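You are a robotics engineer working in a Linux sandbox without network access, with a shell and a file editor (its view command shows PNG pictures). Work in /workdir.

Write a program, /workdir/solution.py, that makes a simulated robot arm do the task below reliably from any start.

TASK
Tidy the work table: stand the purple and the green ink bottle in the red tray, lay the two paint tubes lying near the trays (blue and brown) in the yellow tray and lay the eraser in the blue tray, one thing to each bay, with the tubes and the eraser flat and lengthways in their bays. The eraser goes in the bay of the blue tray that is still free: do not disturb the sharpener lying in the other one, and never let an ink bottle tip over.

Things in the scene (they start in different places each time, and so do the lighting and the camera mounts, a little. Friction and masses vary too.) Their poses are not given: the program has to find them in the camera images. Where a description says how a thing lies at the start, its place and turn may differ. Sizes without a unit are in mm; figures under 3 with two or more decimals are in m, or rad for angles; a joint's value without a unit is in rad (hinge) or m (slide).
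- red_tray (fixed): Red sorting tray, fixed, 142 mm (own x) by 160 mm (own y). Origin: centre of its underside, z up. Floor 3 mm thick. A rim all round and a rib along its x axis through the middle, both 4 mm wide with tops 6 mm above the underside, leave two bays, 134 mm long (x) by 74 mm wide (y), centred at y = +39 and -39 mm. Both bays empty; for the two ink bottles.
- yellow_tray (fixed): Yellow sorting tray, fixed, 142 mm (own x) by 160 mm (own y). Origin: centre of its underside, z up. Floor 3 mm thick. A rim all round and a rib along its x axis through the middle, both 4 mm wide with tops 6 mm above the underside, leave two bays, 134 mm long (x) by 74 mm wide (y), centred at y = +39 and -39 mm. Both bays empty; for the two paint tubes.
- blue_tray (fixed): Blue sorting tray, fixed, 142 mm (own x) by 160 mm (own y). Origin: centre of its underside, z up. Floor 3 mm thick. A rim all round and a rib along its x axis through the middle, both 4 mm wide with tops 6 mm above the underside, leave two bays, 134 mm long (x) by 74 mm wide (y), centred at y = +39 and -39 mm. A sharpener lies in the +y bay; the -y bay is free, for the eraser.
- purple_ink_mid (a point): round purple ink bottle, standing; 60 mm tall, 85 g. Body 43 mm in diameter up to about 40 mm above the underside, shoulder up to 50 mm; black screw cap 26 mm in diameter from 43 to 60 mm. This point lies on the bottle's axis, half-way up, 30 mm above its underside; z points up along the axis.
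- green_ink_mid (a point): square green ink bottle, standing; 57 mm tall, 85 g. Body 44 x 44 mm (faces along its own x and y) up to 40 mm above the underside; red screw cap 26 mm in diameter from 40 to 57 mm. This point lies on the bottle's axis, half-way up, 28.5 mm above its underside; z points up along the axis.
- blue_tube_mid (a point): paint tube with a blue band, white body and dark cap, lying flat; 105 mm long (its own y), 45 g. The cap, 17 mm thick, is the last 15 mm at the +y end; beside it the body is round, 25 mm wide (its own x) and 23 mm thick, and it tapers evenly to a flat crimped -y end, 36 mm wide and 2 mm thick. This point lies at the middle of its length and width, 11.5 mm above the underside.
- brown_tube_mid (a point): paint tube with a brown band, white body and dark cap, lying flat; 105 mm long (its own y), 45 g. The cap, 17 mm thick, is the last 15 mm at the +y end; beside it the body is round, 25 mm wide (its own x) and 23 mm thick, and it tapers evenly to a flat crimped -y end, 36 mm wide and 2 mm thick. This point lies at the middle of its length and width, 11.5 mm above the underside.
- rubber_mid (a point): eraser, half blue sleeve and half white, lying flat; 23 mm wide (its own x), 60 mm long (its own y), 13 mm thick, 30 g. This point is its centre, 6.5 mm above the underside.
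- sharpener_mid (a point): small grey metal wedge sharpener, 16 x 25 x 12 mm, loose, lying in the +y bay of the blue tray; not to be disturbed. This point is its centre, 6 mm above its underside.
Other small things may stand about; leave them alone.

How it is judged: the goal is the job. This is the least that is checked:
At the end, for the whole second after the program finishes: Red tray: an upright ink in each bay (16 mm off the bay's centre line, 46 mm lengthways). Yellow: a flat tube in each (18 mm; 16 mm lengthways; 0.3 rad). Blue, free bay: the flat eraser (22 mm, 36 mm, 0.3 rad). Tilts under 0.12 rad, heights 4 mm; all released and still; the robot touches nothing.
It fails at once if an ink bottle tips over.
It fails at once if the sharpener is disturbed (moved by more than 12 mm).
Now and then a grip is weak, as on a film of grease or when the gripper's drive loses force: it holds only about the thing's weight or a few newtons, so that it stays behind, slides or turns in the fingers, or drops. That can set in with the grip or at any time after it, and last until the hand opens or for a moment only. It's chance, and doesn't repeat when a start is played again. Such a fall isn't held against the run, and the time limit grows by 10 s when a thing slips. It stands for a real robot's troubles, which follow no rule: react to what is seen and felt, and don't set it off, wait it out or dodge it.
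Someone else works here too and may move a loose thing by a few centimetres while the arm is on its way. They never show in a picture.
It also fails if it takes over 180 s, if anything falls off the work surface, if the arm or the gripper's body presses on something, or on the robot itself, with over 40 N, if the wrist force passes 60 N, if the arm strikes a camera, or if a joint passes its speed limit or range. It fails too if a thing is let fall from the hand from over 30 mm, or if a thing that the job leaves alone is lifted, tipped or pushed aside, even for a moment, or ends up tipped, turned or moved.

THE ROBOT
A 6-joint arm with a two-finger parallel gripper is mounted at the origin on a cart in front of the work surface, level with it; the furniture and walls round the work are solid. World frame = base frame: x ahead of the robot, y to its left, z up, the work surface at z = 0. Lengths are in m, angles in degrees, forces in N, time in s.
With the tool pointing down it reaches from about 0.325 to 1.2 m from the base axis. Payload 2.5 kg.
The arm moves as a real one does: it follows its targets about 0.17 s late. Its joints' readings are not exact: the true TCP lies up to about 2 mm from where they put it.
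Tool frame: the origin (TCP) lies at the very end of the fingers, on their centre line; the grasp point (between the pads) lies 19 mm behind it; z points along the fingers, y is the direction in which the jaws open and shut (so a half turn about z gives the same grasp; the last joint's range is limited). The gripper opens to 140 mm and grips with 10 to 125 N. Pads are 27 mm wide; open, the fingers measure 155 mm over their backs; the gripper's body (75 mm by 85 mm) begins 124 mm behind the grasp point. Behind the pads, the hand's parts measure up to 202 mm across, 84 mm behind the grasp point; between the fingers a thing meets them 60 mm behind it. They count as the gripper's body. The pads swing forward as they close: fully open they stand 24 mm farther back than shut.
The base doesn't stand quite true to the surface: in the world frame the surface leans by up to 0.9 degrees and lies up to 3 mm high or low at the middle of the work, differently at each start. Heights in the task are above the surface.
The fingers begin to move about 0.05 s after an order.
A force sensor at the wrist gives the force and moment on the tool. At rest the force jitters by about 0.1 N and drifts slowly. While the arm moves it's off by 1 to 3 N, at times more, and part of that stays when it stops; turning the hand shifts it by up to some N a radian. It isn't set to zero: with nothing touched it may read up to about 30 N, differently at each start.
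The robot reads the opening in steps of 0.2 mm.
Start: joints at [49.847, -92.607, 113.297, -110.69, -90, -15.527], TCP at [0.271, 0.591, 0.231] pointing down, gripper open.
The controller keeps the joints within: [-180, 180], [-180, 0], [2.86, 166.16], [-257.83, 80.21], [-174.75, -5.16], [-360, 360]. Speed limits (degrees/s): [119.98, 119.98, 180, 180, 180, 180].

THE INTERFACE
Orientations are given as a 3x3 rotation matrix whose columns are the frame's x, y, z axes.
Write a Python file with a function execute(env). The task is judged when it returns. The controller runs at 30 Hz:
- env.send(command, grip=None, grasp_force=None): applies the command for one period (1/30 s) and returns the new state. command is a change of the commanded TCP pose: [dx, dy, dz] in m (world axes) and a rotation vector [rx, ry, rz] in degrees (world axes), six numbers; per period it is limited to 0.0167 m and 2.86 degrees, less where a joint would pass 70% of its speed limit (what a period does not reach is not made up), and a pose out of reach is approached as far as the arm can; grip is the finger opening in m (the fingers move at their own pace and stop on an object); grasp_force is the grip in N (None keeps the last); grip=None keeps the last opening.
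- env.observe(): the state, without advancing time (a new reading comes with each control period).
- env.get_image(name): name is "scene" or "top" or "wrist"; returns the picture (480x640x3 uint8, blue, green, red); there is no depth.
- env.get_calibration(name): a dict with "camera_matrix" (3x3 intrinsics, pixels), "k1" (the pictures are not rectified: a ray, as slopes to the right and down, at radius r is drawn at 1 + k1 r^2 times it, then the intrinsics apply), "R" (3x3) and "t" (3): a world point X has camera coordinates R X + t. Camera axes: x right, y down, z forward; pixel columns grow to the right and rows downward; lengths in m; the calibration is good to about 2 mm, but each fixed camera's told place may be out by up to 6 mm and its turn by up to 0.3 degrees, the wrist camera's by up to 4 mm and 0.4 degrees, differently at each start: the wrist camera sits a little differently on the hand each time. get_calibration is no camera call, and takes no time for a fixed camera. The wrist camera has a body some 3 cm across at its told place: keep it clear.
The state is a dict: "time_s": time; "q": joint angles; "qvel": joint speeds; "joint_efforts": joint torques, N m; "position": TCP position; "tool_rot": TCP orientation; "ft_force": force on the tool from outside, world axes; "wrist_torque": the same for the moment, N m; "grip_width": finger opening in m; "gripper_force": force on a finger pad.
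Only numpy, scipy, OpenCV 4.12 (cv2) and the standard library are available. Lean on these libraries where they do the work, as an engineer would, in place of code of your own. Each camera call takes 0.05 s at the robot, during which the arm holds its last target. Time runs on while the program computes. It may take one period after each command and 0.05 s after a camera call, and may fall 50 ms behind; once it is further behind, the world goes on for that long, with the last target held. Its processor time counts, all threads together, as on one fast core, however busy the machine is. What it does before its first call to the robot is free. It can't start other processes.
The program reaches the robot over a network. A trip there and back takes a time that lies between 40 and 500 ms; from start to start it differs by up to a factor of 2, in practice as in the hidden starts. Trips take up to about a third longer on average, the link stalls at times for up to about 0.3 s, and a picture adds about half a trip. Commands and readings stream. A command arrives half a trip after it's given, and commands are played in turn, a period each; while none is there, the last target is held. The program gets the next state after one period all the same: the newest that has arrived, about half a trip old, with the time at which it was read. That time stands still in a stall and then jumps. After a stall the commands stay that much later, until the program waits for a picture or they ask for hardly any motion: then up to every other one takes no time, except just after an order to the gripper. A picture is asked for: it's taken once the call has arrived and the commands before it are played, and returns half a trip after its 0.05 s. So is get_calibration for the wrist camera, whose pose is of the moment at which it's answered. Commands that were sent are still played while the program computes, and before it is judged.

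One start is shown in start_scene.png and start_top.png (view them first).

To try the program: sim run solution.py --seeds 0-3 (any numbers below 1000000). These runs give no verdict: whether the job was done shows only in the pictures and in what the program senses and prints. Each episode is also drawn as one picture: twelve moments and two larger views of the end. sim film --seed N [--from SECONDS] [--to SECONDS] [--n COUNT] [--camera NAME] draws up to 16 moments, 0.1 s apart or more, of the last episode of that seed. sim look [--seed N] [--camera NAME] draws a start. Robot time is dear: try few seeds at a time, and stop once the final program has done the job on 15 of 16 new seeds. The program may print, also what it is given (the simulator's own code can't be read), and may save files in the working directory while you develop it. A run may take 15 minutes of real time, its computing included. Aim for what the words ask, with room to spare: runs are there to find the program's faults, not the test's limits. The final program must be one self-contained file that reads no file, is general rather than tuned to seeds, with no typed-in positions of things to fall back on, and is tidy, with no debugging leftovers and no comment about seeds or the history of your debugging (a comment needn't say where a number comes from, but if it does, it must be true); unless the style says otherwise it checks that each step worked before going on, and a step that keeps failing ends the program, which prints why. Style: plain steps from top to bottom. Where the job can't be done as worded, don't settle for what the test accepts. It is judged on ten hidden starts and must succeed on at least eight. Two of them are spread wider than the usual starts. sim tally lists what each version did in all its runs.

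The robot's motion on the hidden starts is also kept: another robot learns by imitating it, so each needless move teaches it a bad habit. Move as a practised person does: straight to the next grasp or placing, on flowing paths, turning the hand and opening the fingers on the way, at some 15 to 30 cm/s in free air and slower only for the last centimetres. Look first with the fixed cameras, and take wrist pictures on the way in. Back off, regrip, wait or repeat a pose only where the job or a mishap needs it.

View /workdir/start_scene.png

View /workdir/start_top.png

```bash
cd /workdir; ls -la; sim --help; sim run --help; sim look --help; sim film --help; nproc; python3 -V
```

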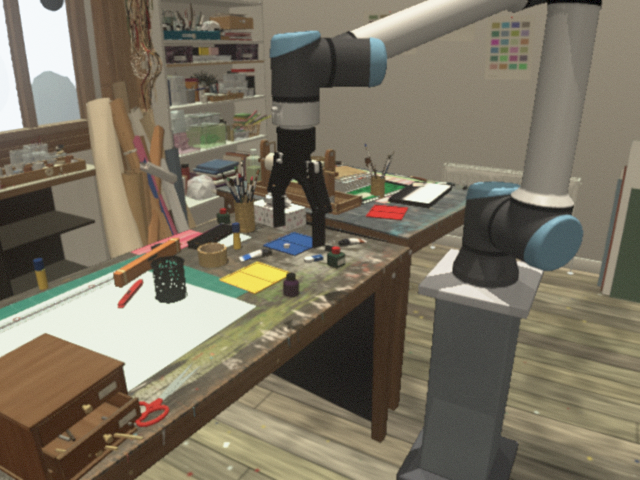

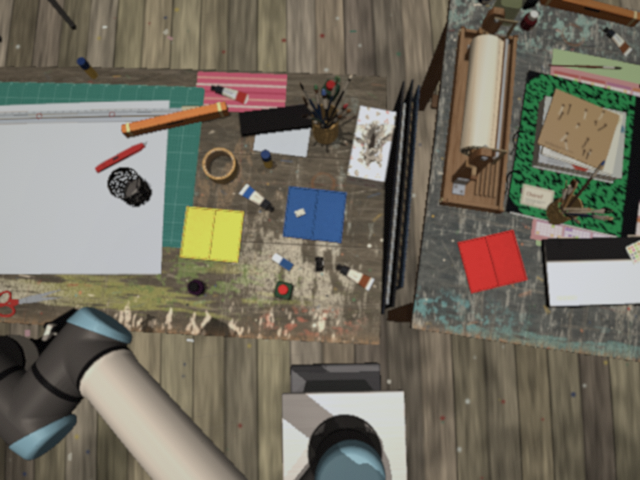

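```text
total 912
drwxr-xr-x  3 agent agent   4096 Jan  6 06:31 .
drwxr-xr-x 23 root  root    4096 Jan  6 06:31 ..
drwxr-xr-x  2 agent agent   4096 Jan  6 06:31 pics
-rw-r--r--  1 agent agent 510197 Jan  1  1970 start_scene.png
-rw-r--r--  1 agent agent 407864 Jan  1  1970 start_top.png
usage: sim [-h] {run,look,film,tally} ...

positional arguments:
  {run,look,film,tally}

options:
  -h, --help            show this help message and exit
usage: sim run [-h] [--seeds SEEDS] [--film] program

positional arguments:
  program

options:
  -h, --help     show this help message and exit
  --seeds SEEDS
  --film
usage: sim look [-h] [--seed SEED] [--camera CAMERA]

options:
  -h, --help       show this help message and exit
  --seed SEED
  --camera CAMERA
usage: sim film [-h] [--seed SEED] [--from START] [--to STOP] [--n N]
                [--camera CAMERA]

options:
  -h, --help       show this help message and exit
  --seed SEED
  --from START
  --to STOP
  --n N
  --camera CAMERA
4
Python 3.13.15
```

```bash
cd /workdir; for s in 0 1 2; do sim look --seed $s --camera top; done; sim look --seed 0 --camera wrist; sim look --seed 0; ls -la pics; sim tally
```

```text
picture: /workdir/pics/look_1.png
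picture: /workdir/pics/look_2.png
picture: /workdir/pics/look_3.png
picture: /workdir/pics/look_4.png
picture: /workdir/pics/look_5.png
total 2172
drwxr-xr-x 2 agent agent   4096 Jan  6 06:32 .
drwxr-xr-x 3 agent agent   4096 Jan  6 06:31 ..
-rw-r--r-- 1 agent agent 404137 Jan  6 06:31 look_1.png
-rw-r--r-- 1 agent agent 404183 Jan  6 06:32 look_2.png
-rw-r--r-- 1 agent agent 405923 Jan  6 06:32 look_3.png
-rw-r--r-- 1 agent agent 495923 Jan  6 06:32 look_4.png
-rw-r--r-- 1 agent agent 494978 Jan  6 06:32 look_5.png
no runs yet
```

View /workdir/pics/look_1.png

View /workdir/pics/look_2.png

View /workdir/pics/look_3.png

View /workdir/pics/look_4.png

View /workdir/pics/look_5.png

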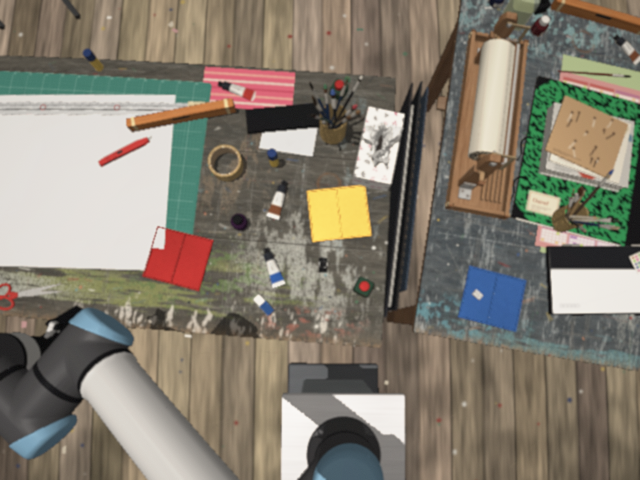

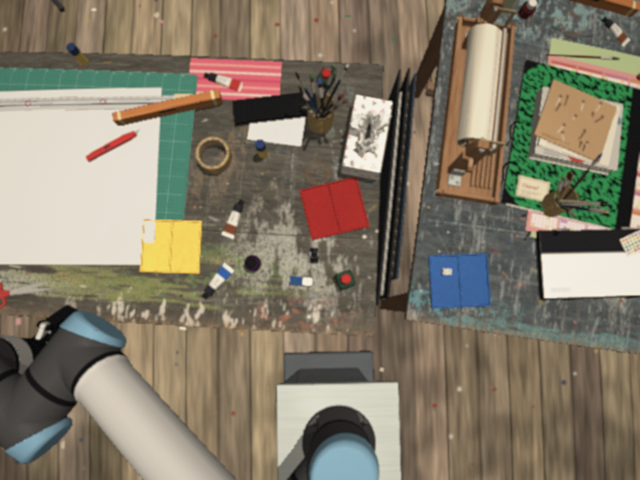

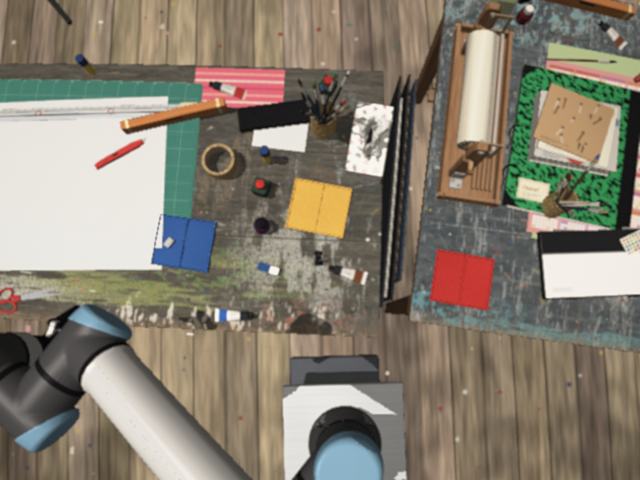

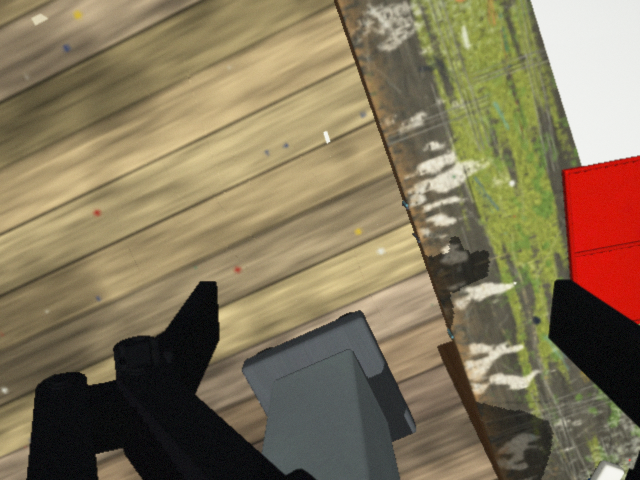

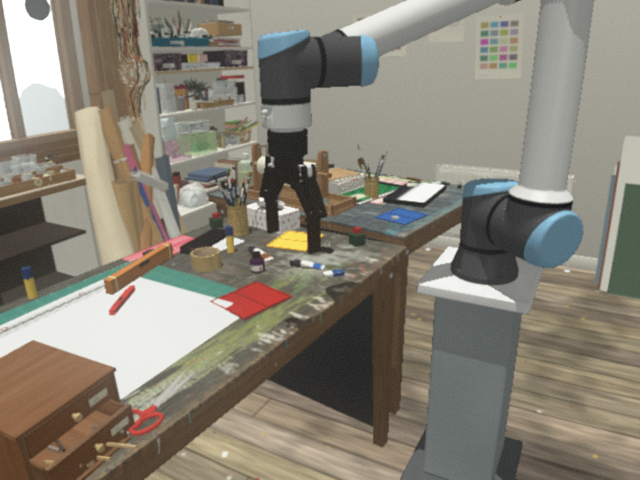

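```bash
cd /workdir; mkdir -p data; cat > probe.py <<'E'
import numpy as np, cv2, pickle, glob, time
np.set_printoptions(precision=4, suppress=True)
def execute(env):
    n=len(glob.glob('/workdir/data/p*.pkl'))
    d={}
    s=env.observe(); print(s)
    for c in ('top','scene','wrist'):
        d[c]=(env.get_image(c),env.get_calibration(c)); print(c,env.observe()['time_s'],d[c][1], -d[c][1]['R'].T@d[c][1]['t'])
    d['s']=s
    k=d['wrist'][1]; C=-k['R'].T@k['t']
    print('cam in tool',s['tool_rot'].T@(C-s['position']),'\n',s['tool_rot'].T@k['R'].T)
    pickle.dump(d,open(f'/workdir/data/p{n}.pkl','wb'))
E
sim run probe.py --seeds 0-1; ls data pics
```

```text
seed 0: ran (2.34 s)
  peaks (forces smoothed over 0.04 s; joint_speed as a share of its limit): {'wrist_N': 0.03, 'joint_speed': 0.0}
  printed:
    {'time_s': 0.0, 'q': array([  49.8461,  -92.6078,  113.2989, -110.6893,  -90.0003,  -15.5302]), 'qvel': array([ 0.0458, -0.0296, -0.0979, -0.0393, -0.0789, -0.0006]), 'joint_efforts': array([ -0.0171, -40.5846, -44.5993,  -4.2678,  -0.0277,   0.0085]), 'position': array([0.2709, 0.5909, 0.2312]), 'tool_rot': array([[ 0.4167,  0.9091, -0.    ],
           [ 0.9091, -0.4167, -0.    ],
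           [-0.    , -0.    , -1.    ]]), 'ft_force': array([  3.8982,   7.5762, -12.6955]), 'wrist_torque': array([ 0.18  , -0.2254, -0.0784]), 'gripper_force': 0.0, 'grip_width': 0.13991900000000002}
    top 0.2083 {'camera_matrix': array([[508.1294,   0.    , 315.1952],
           [  0.    , 508.1294, 245.3291],
           [  0.    ,   0.    ,   1.    ]]), 'k1': -0.08380435589390398, 'R': array([[ 0.0026, -1.    , -0.0062],
           [-0.9896, -0.0017, -0.144 ],
           [ 0.1439,  0.0065, -0.9896]]), 't': array([0.0734, 0.5386, 1.2907])} [0.3471 0.0659 1.3552]
    scene 0.5 {'camera_matrix': array([[503.2842,   0.    , 321.3007],
           [  0.    , 503.2842, 235.3535],
           [  0.    ,   0.    ,   1.    ]]), 'k1': -0.08413218664224628, 'R': array([[-0.8785, -0.4769, -0.0276],
           [-0.1429,  0.3175, -0.9374],
           [ 0.4558, -0.8196, -0.3471]]), 't': array([0.4617, 0.1009, 1.4462])} [-0.2392  1.3734  0.6093]
    wrist 0.9583 {'camera_matrix': array([[502.1945,   0.    , 323.3979],
           [  0.    , 502.1945, 233.4974],
           [  0.    ,   0.    ,   1.    ]]), 'k1': 0.023594300937714707, 'R': array([[ 0.9092, -0.4163,  0.0002],
           [-0.4045, -0.8833,  0.2369],
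           [-0.0984, -0.2155, -0.9715]]), 't': array([0.0242, 0.6018, 0.6141])} [0.2819 0.674  0.454 ]
    cam in tool [ 0.0802 -0.0246 -0.2229] 
     [[ 0.0004 -0.9715 -0.2369]
     [ 1.      0.0003  0.0003]
     [-0.0002 -0.2369  0.9715]]
seed 1: ran (2.28 s)
  peaks (forces smoothed over 0.04 s; joint_speed as a share of its limit): {'wrist_N': 0.03, 'joint_speed': 0.0}
  printed:
    {'time_s': 0.0, 'q': array([  49.8476,  -92.6065,  113.2969, -110.6907,  -89.9999,  -15.5264]), 'qvel': array([-0.0126,  0.0295, -0.0536, -0.0345,  0.1652,  0.0577]), 'joint_efforts': array([ -0.6519, -39.4247, -44.8479,  -4.2998,  -0.0125,   0.0197]), 'position': array([0.2709, 0.5909, 0.2312]), 'tool_rot': array([[ 0.4167,  0.909 ,  0.    ],
           [ 0.909 , -0.4167,  0.    ],
           [ 0.    , -0.    , -1.    ]]), 'ft_force': array([ 1.1514, -7.1628, -3.2721]), 'wrist_torque': array([-0.0697,  0.0355, -0.0906]), 'gripper_force': 0.0, 'grip_width': 0.13991900000000002}
    top 0.2083 {'camera_matrix': array([[508.1294,   0.    , 315.1952],
           [  0.    , 508.1294, 245.3291],
           [  0.    ,   0.    ,   1.    ]]), 'k1': -0.08380435589390398, 'R': array([[-0.0191, -0.9998,  0.0054],
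           [-0.994 ,  0.0184, -0.1076],
           [ 0.1075, -0.0075, -0.9942]]), 't': array([0.0672, 0.5051, 1.3035])} [0.3632 0.0676 1.3499]
    scene 0.475 {'camera_matrix': array([[503.2842,   0.    , 321.3007],
           [  0.    , 503.2842, 235.3535],
           [  0.    ,   0.    ,   1.    ]]), 'k1': -0.08413218664224628, 'R': array([[-0.8643, -0.5029,  0.0068],
           [-0.1807,  0.298 , -0.9373],
           [ 0.4693, -0.8114, -0.3484]]), 't': array([0.5121, 0.1127, 1.4462])} [-0.2157  1.3973  0.6061]
    wrist 0.9 {'camera_matrix': array([[502.1945,   0.    , 323.3979],
           [  0.    , 502.1945, 233.4974],
           [  0.    ,   0.    ,   1.    ]]), 'k1': 0.023594300937714707, 'R': array([[ 0.9092, -0.4163,  0.0002],
           [-0.4045, -0.8833,  0.2369],
           [-0.0984, -0.2155, -0.9715]]), 't': array([0.0242, 0.6018, 0.6141])} [0.2819 0.674  0.454 ]
    cam in tool [ 0.0801 -0.0246 -0.2228] 
     [[ 0.0004 -0.9715 -0.2369]
     [ 1.      0.0004  0.0003]
     [-0.0002 -0.2369  0.9715]]
2 run
data:
p0.pkl

pics:
look_1.png
look_2.png
look_3.png
look_4.png
look_5.png
```

```bash
cd /workdir; mkdir -p looks; time (for s in $(seq 0 35); do p=$(sim look --seed $s --camera top | awk '{print $2}'); mv $p looks/top$s.png; done); python3 - <<'E'
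import cv2,numpy as np
for k in range(3):
    ims=[cv2.resize(cv2.imread(f'looks/top{s}.png')[110:350,110:570],None,fx=1.4,fy=1.4,interpolation=cv2.INTER_CUBIC) for s in range(12*k,12*k+12)]
    for i,m in enumerate(ims): cv2.putText(m,str(12*k+i),(5,25),0,.9,(0,0,255),2)
    cv2.imwrite(f'm{k}.png',np.vstack([np.hstack(ims[3*i:3*i+3]) for i in range(4)]))
E
find / -name 'p*.pkl' -newer probe.py 2>/dev/null
```

```text
/workdir/data/p0.pkl

real	2m3.749s
user	0m1.354s
sys	0m0.442s
```

View /workdir/m0.png

View /workdir/m1.png

View /workdir/m2.png

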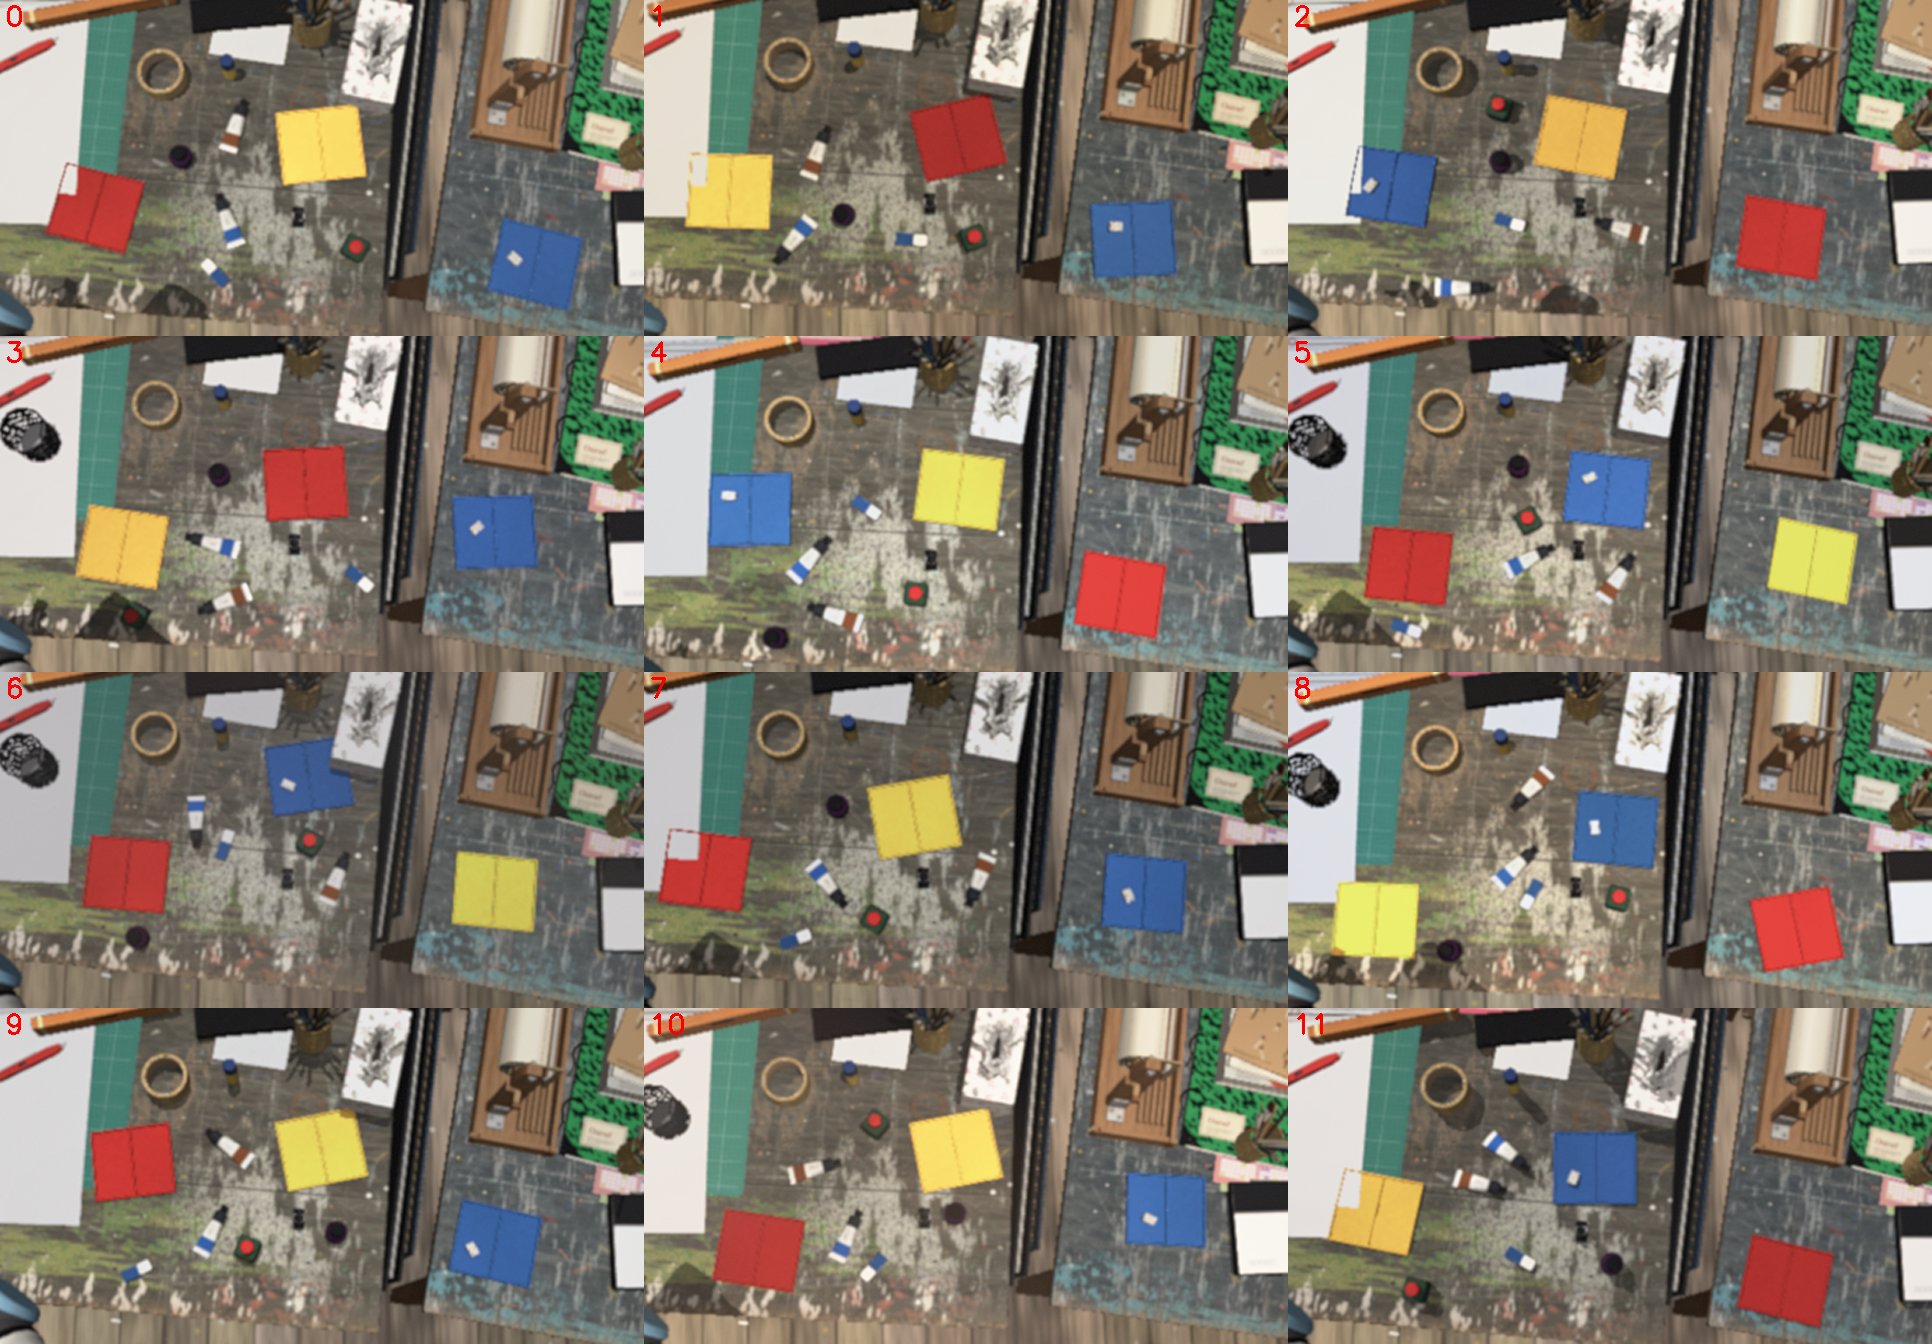

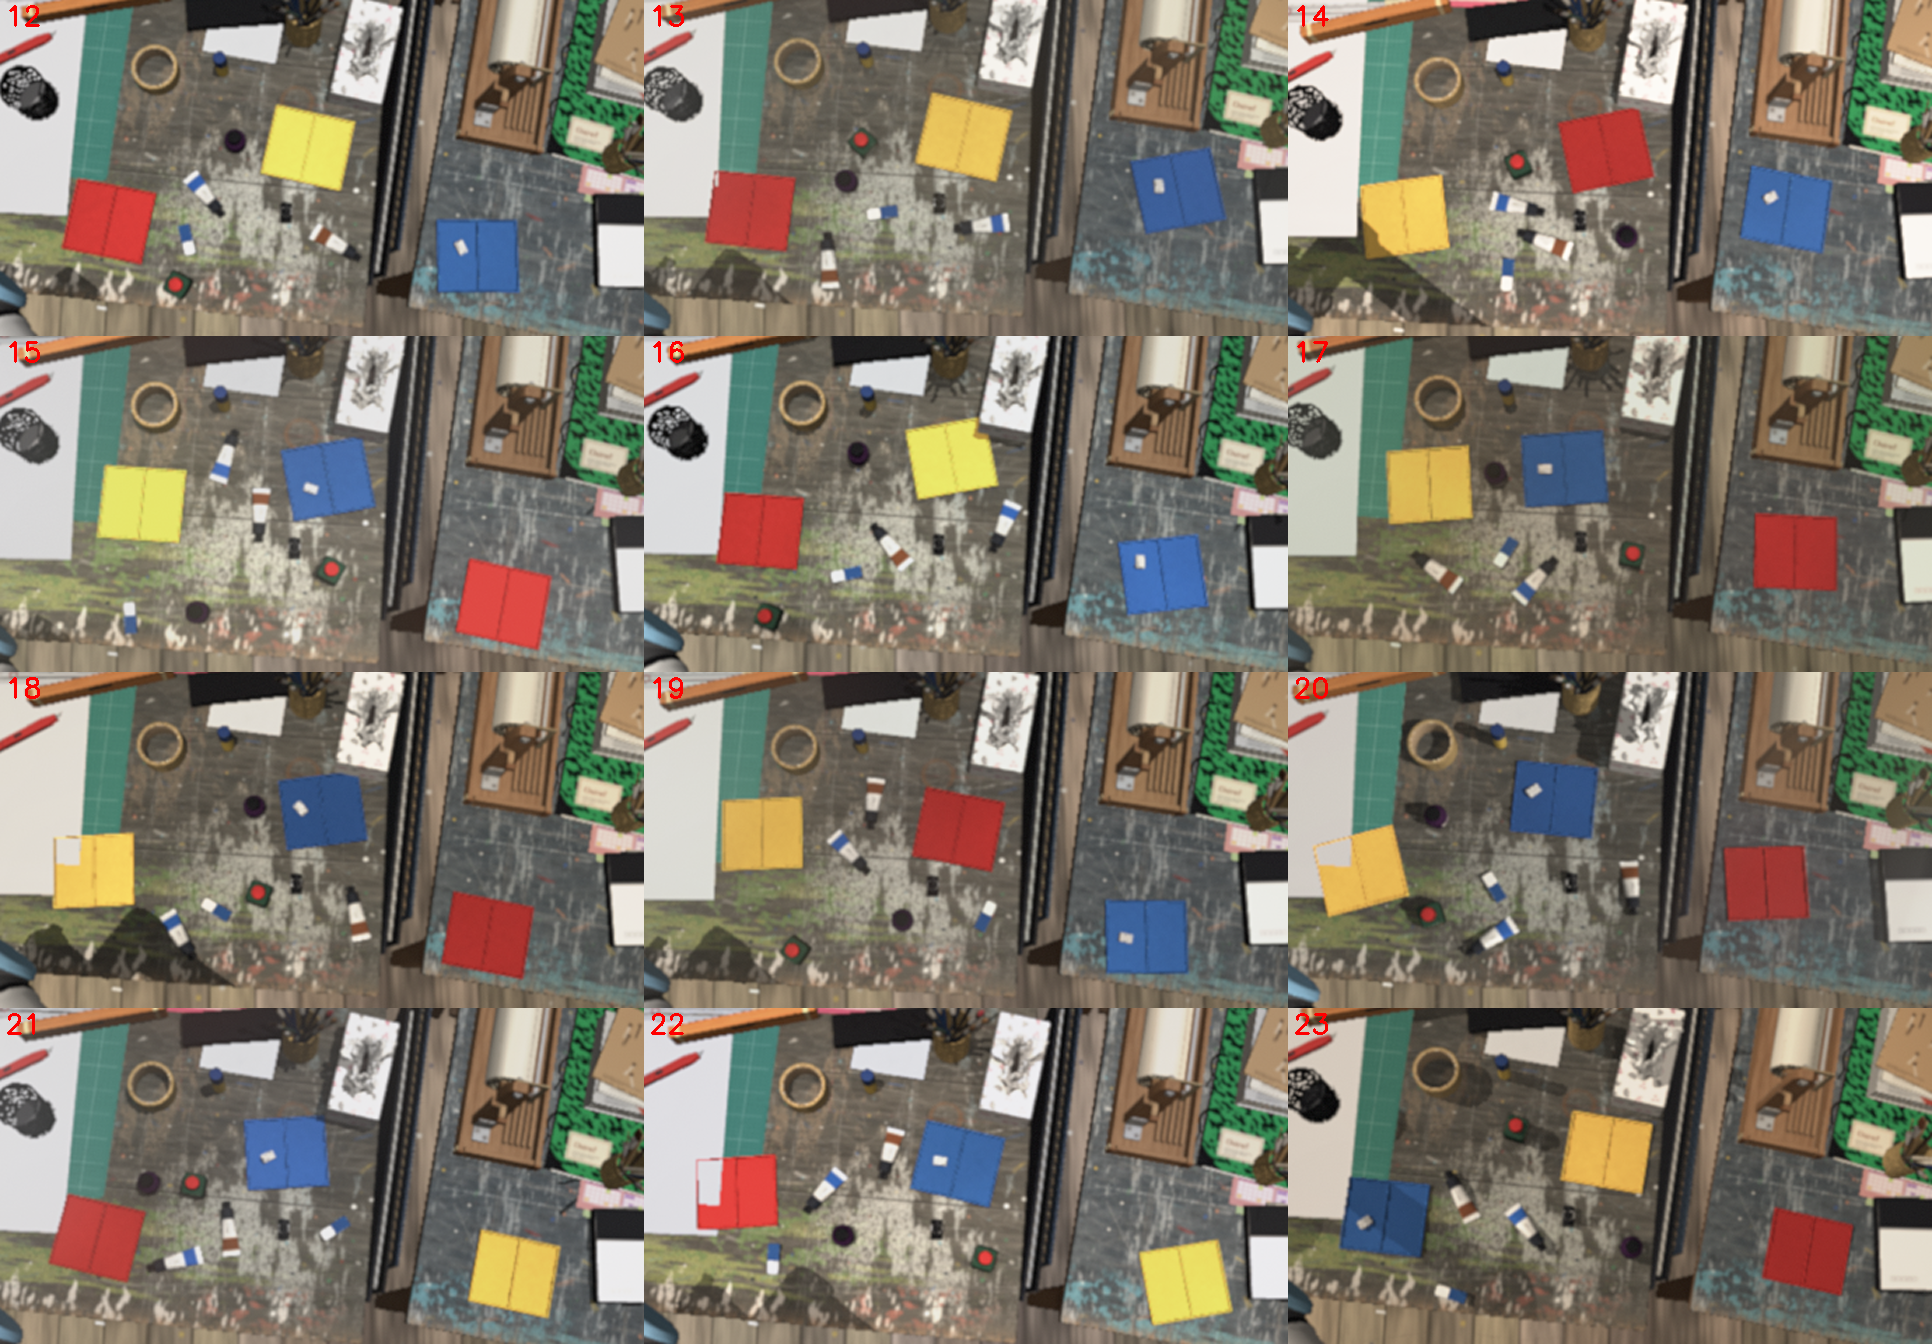

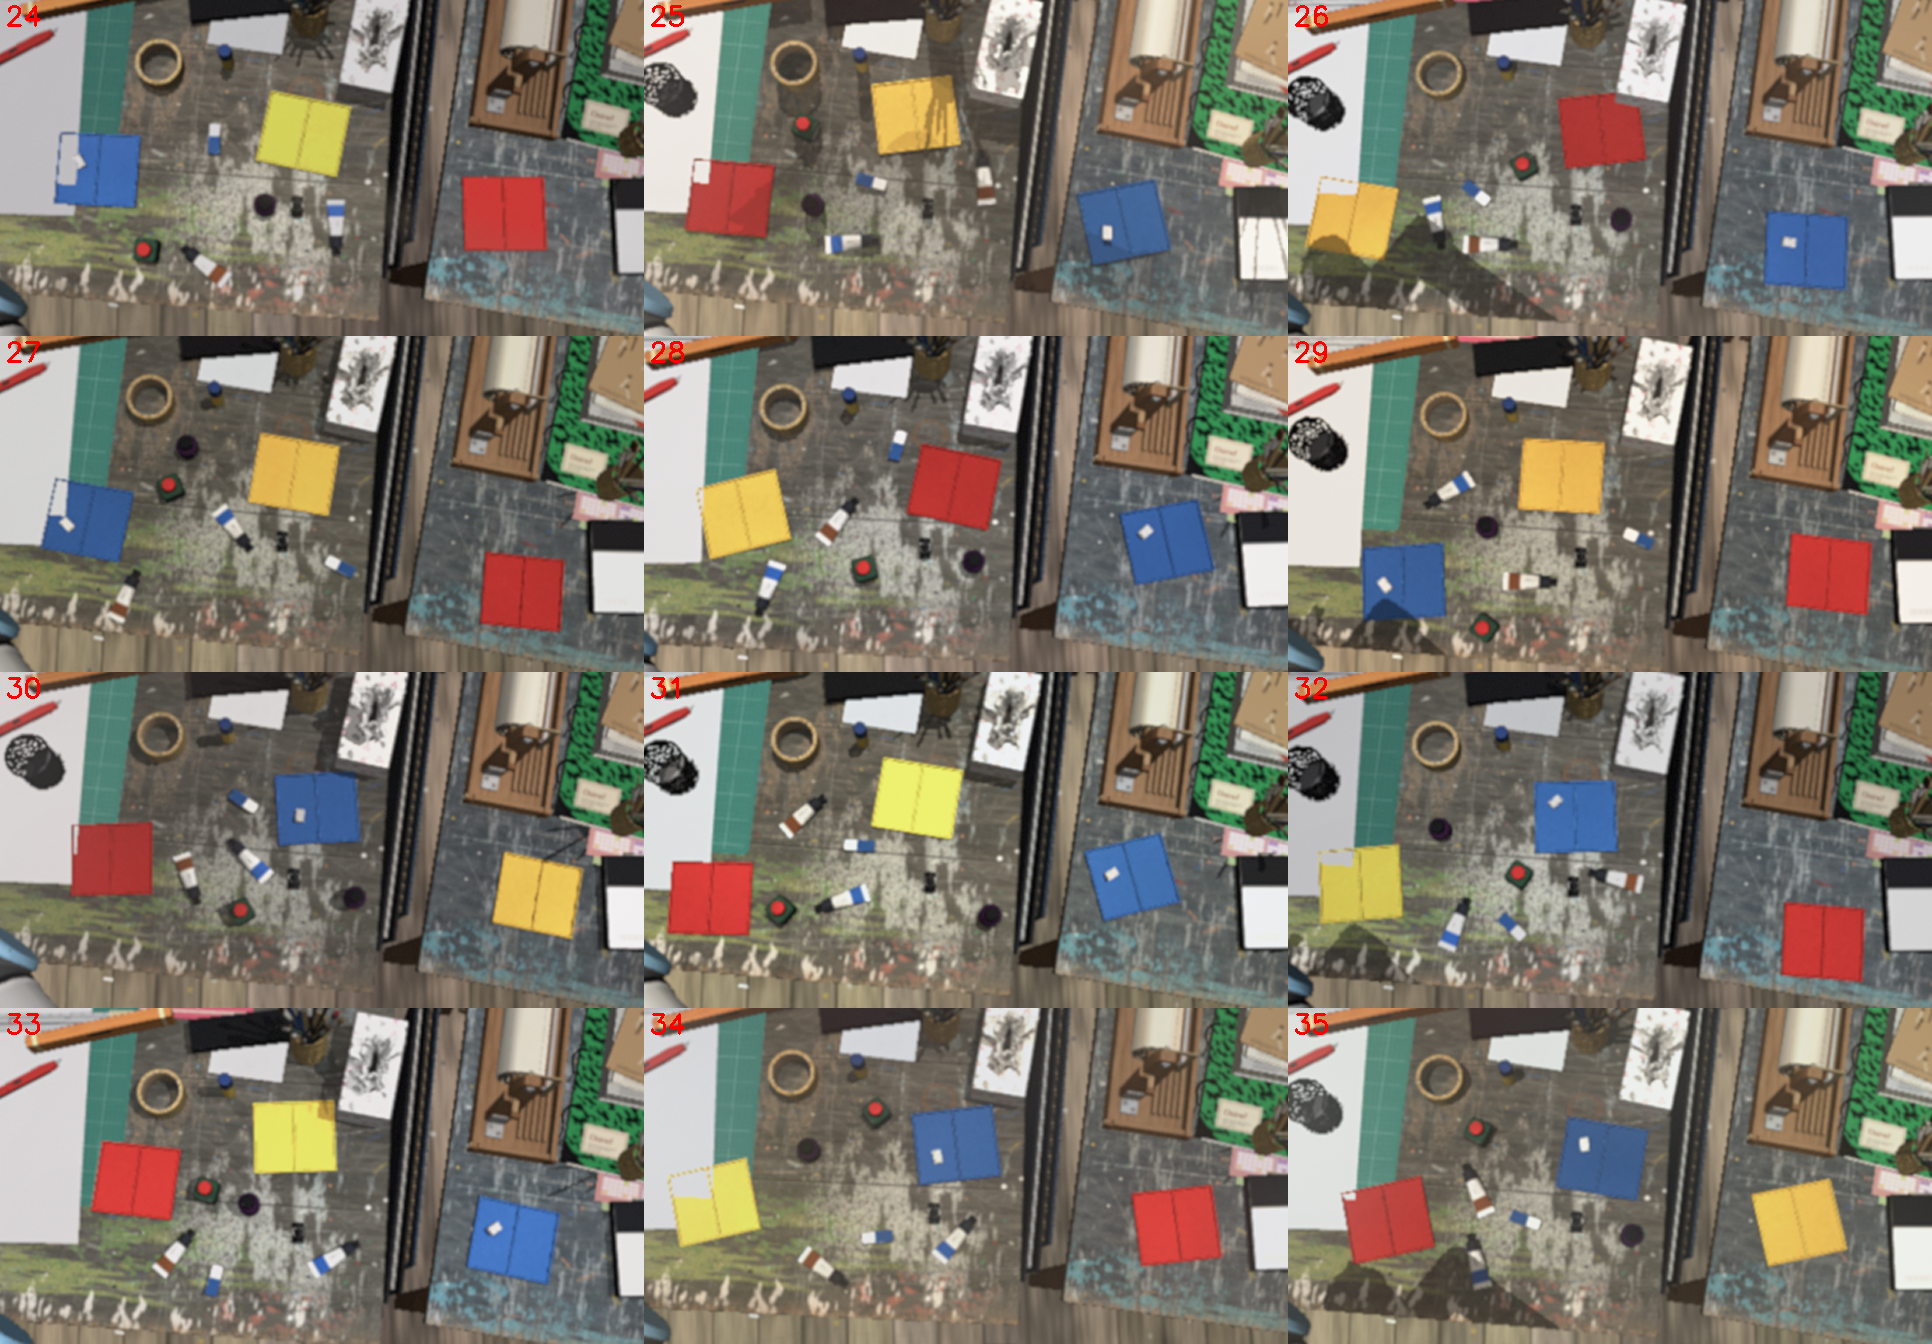

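```bash
cd /workdir; cat > util.py <<'E'
import numpy as np, cv2
def proj(k,X):
    c=X@k['R'].T+k['t']; s=c[...,:2]/c[...,2:]; s=s*(1+k['k1']*(s**2).sum(-1,keepdims=True))
    K=k['camera_matrix']; return s*[K[0,0],K[1,1]]+K[:2,2]
def rect(im,k,x0,x1,y0,y1,res,z=0):
    xs=np.arange(x1,x0,-res); ys=np.arange(y1,y0,-res)
    X=np.stack([*np.meshgrid(xs,ys,indexing='ij'),np.full((len(xs),len(ys)),z)],-1)
    return cv2.remap(im,proj(k,X).astype(np.float32),None,cv2.INTER_CUBIC)
E
python3 - <<'E'
import pickle
from util import *
d=pickle.load(open('data/p0.pkl','rb')); print(d['top'][1]['t'])
m=rect(*d['top'],.2,1.1,-.7,.7,.001)
for x in np.arange(.3,1.1,.1): r=int((1.1-x)*1000); cv2.line(m,(0,r),(1400,r),(255,255,0),1); cv2.putText(m,'%.1f'%x,(0,r),0,.6,(0,0,255),2)
for y in np.arange(-.6,.7,.1): c=int((.7-y)*1000); cv2.line(m,(c,0),(c,900),(255,255,0),1); cv2.putText(m,'%.1f'%y,(c,890),0,.6,(0,0,255),2)
cv2.imwrite('v.png',m)
cv2.imwrite('v2.png',cv2.resize(d['scene'][0][130:330,160:480],None,fx=4,fy=4,interpolation=cv2.INTER_CUBIC))
E
```

View /workdir/v.png

View /workdir/v2.png

```text
[0.06722876 0.50505848 1.30351488]
```

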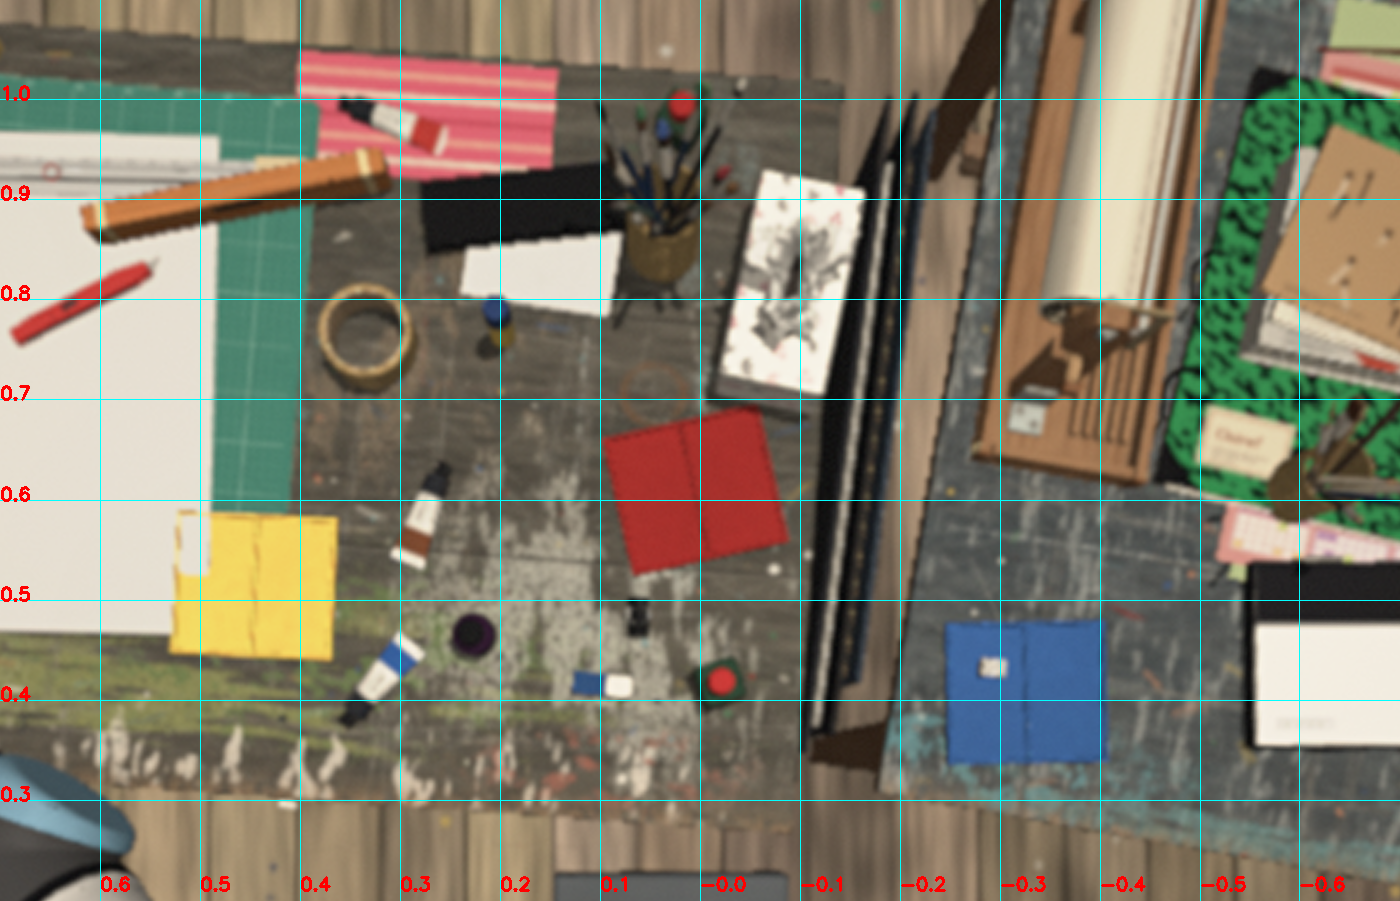

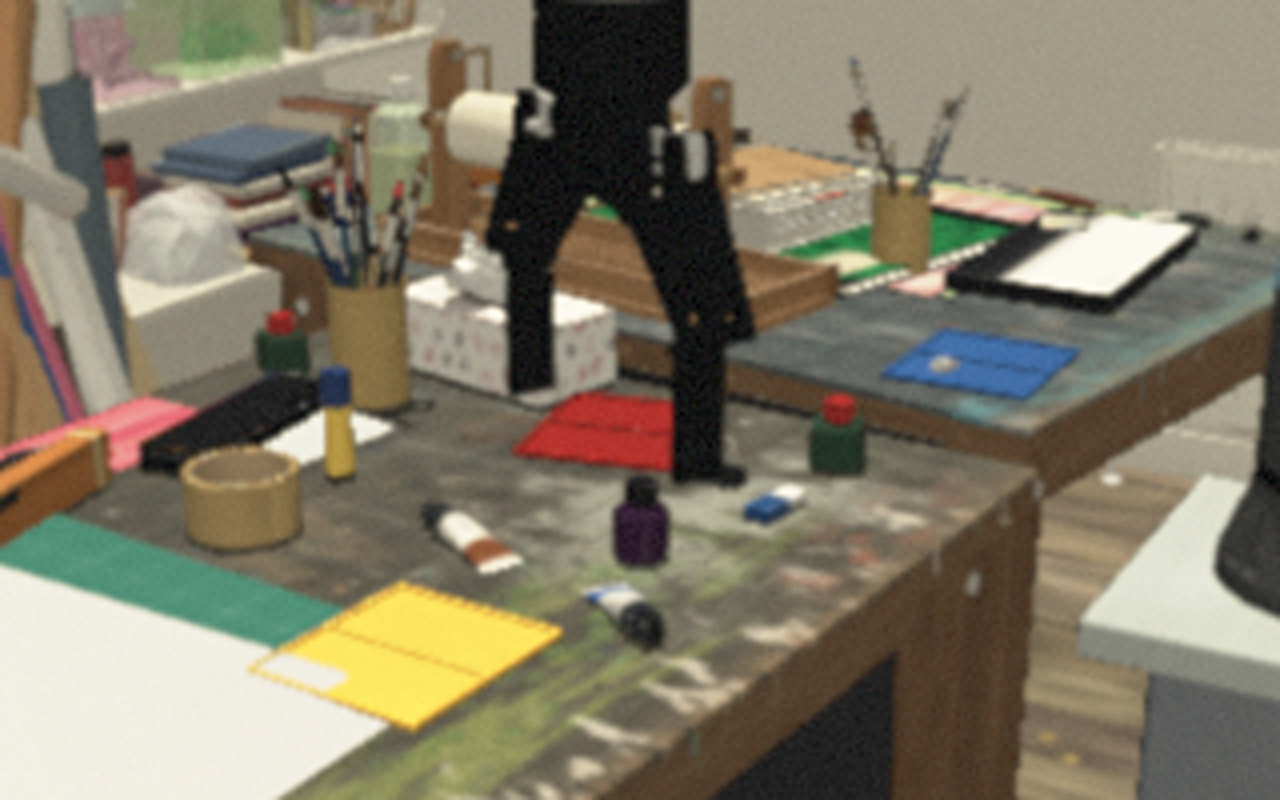

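```bash
cd /workdir; cat > probe.py <<'E'
import numpy as np, cv2, pickle, time
from scipy.spatial.transform import Rotation as Rot
np.set_printoptions(precision=4, suppress=True, linewidth=150)
def execute(env):
    s=env.observe(); P=np.r_[s['position'],np.degrees(np.arctan2(s['tool_rot'][1,0],s['tool_rot'][0,0]))]
    log=[];pics=[]
    def step(Q,**k):
        d=Q-P; P[:]=Q; s=env.send([*d[:3],0,0,d[3]],**k); log.append((P.copy(),s,k)); return s
    def hold(n,**k):
        for _ in range(n): s=step(P.copy(),**k)
        return s
    def move(Q,v=.25,**k):
        Q=np.array(Q,float); A=P.copy(); T=max(.4,1.6*np.linalg.norm((Q-A)[:3])/v,1.9*abs(Q[3]-A[3])/70); n=int(T*30)+1
        for i in range(1,n+1):
            u=i/n; step(A+(Q-A)*(u**3*(10-15*u+6*u*u)),**k)
    def pic(tag,cal=True):
        s0=env.observe(); im=env.get_image('wrist'); s=env.observe(); k=env.get_calibration('wrist') if cal else None
        pics.append(dict(tag=tag,im=im,s0=s0,s=s,k=k,s2=env.observe(),P=P.copy(),n=len(log)))
    def touch():
        s=hold(10); f0=s['ft_force'].copy()
        for i in range(200):
            s=step(P-[0,0,.00025,0])
            if s['ft_force'][2]-f0[2]>3: break
        s=hold(10); print('touch',P,s['position'],s['ft_force']-f0)
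    top=(env.get_image('top'),env.get_calibration('top'))
    pic('start')
    move([.5,.42,.15,0]); pic('moving',False); hold(12); pic('yellow')
    move([.5,.27,.10,0],grip=.07); pic('moving',False); hold(12); pic('a')
    move([.45,.10,.08,0],grip=.05); hold(12); pic('b')
    move([.6,.17,.02,0],grip=0.); hold(5); pic('shut'); move([.6,.17,.012,0]); touch(); pic('touch'); move([.6,.17,.12,0])
    move([.6,.0,.12,0],grip=.03); hold(12); pic('red')
    move([.43,-.02,.10,-60],grip=.1); hold(12); pic('green')
    move([.42,-.32,.10,-60],grip=0.); hold(12); pic('blue')
    move([.53,-.36,.012,-60]); touch(); move([.53,-.36,.1,-60])
    move([.35,.17,.1,0]); move([.35,.17,.012,0]); touch(); move([.35,.17,.05,0])
    pickle.dump(dict(log=log,pics=pics,top=top),open('/workdir/data/probe2.pkl','wb'))
E
sim run probe.py --seeds 1; python3 - <<'E'
import pickle,cv2,numpy as np
d=pickle.load(open('data/probe2.pkl','rb'))
ims=[p['im'] for p in d['pics'] if p['tag']!='moving']
print([p['tag'] for p in d['pics']])
cv2.imwrite('v.png',np.vstack([np.hstack(ims[3*i:3*i+3]) for i in range(3)]))
E
```

View /workdir/v.png

```text
seed 1: stopped at 12.71 s: the force at the wrist passed 60 N (12.71 s)
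  peaks (forces smoothed over 0.04 s; joint_speed as a share of its limit): {'wrist_N': 60.68, 'joint_speed': 0.29}
seed 1 drawn, picture: /workdir/pics/film_3_1.png
1 run
Traceback (most recent call last):
  File "<stdin>", line 2, in <module>
FileNotFoundError: [Errno 2] No such file or directory: 'data/probe2.pkl'
```

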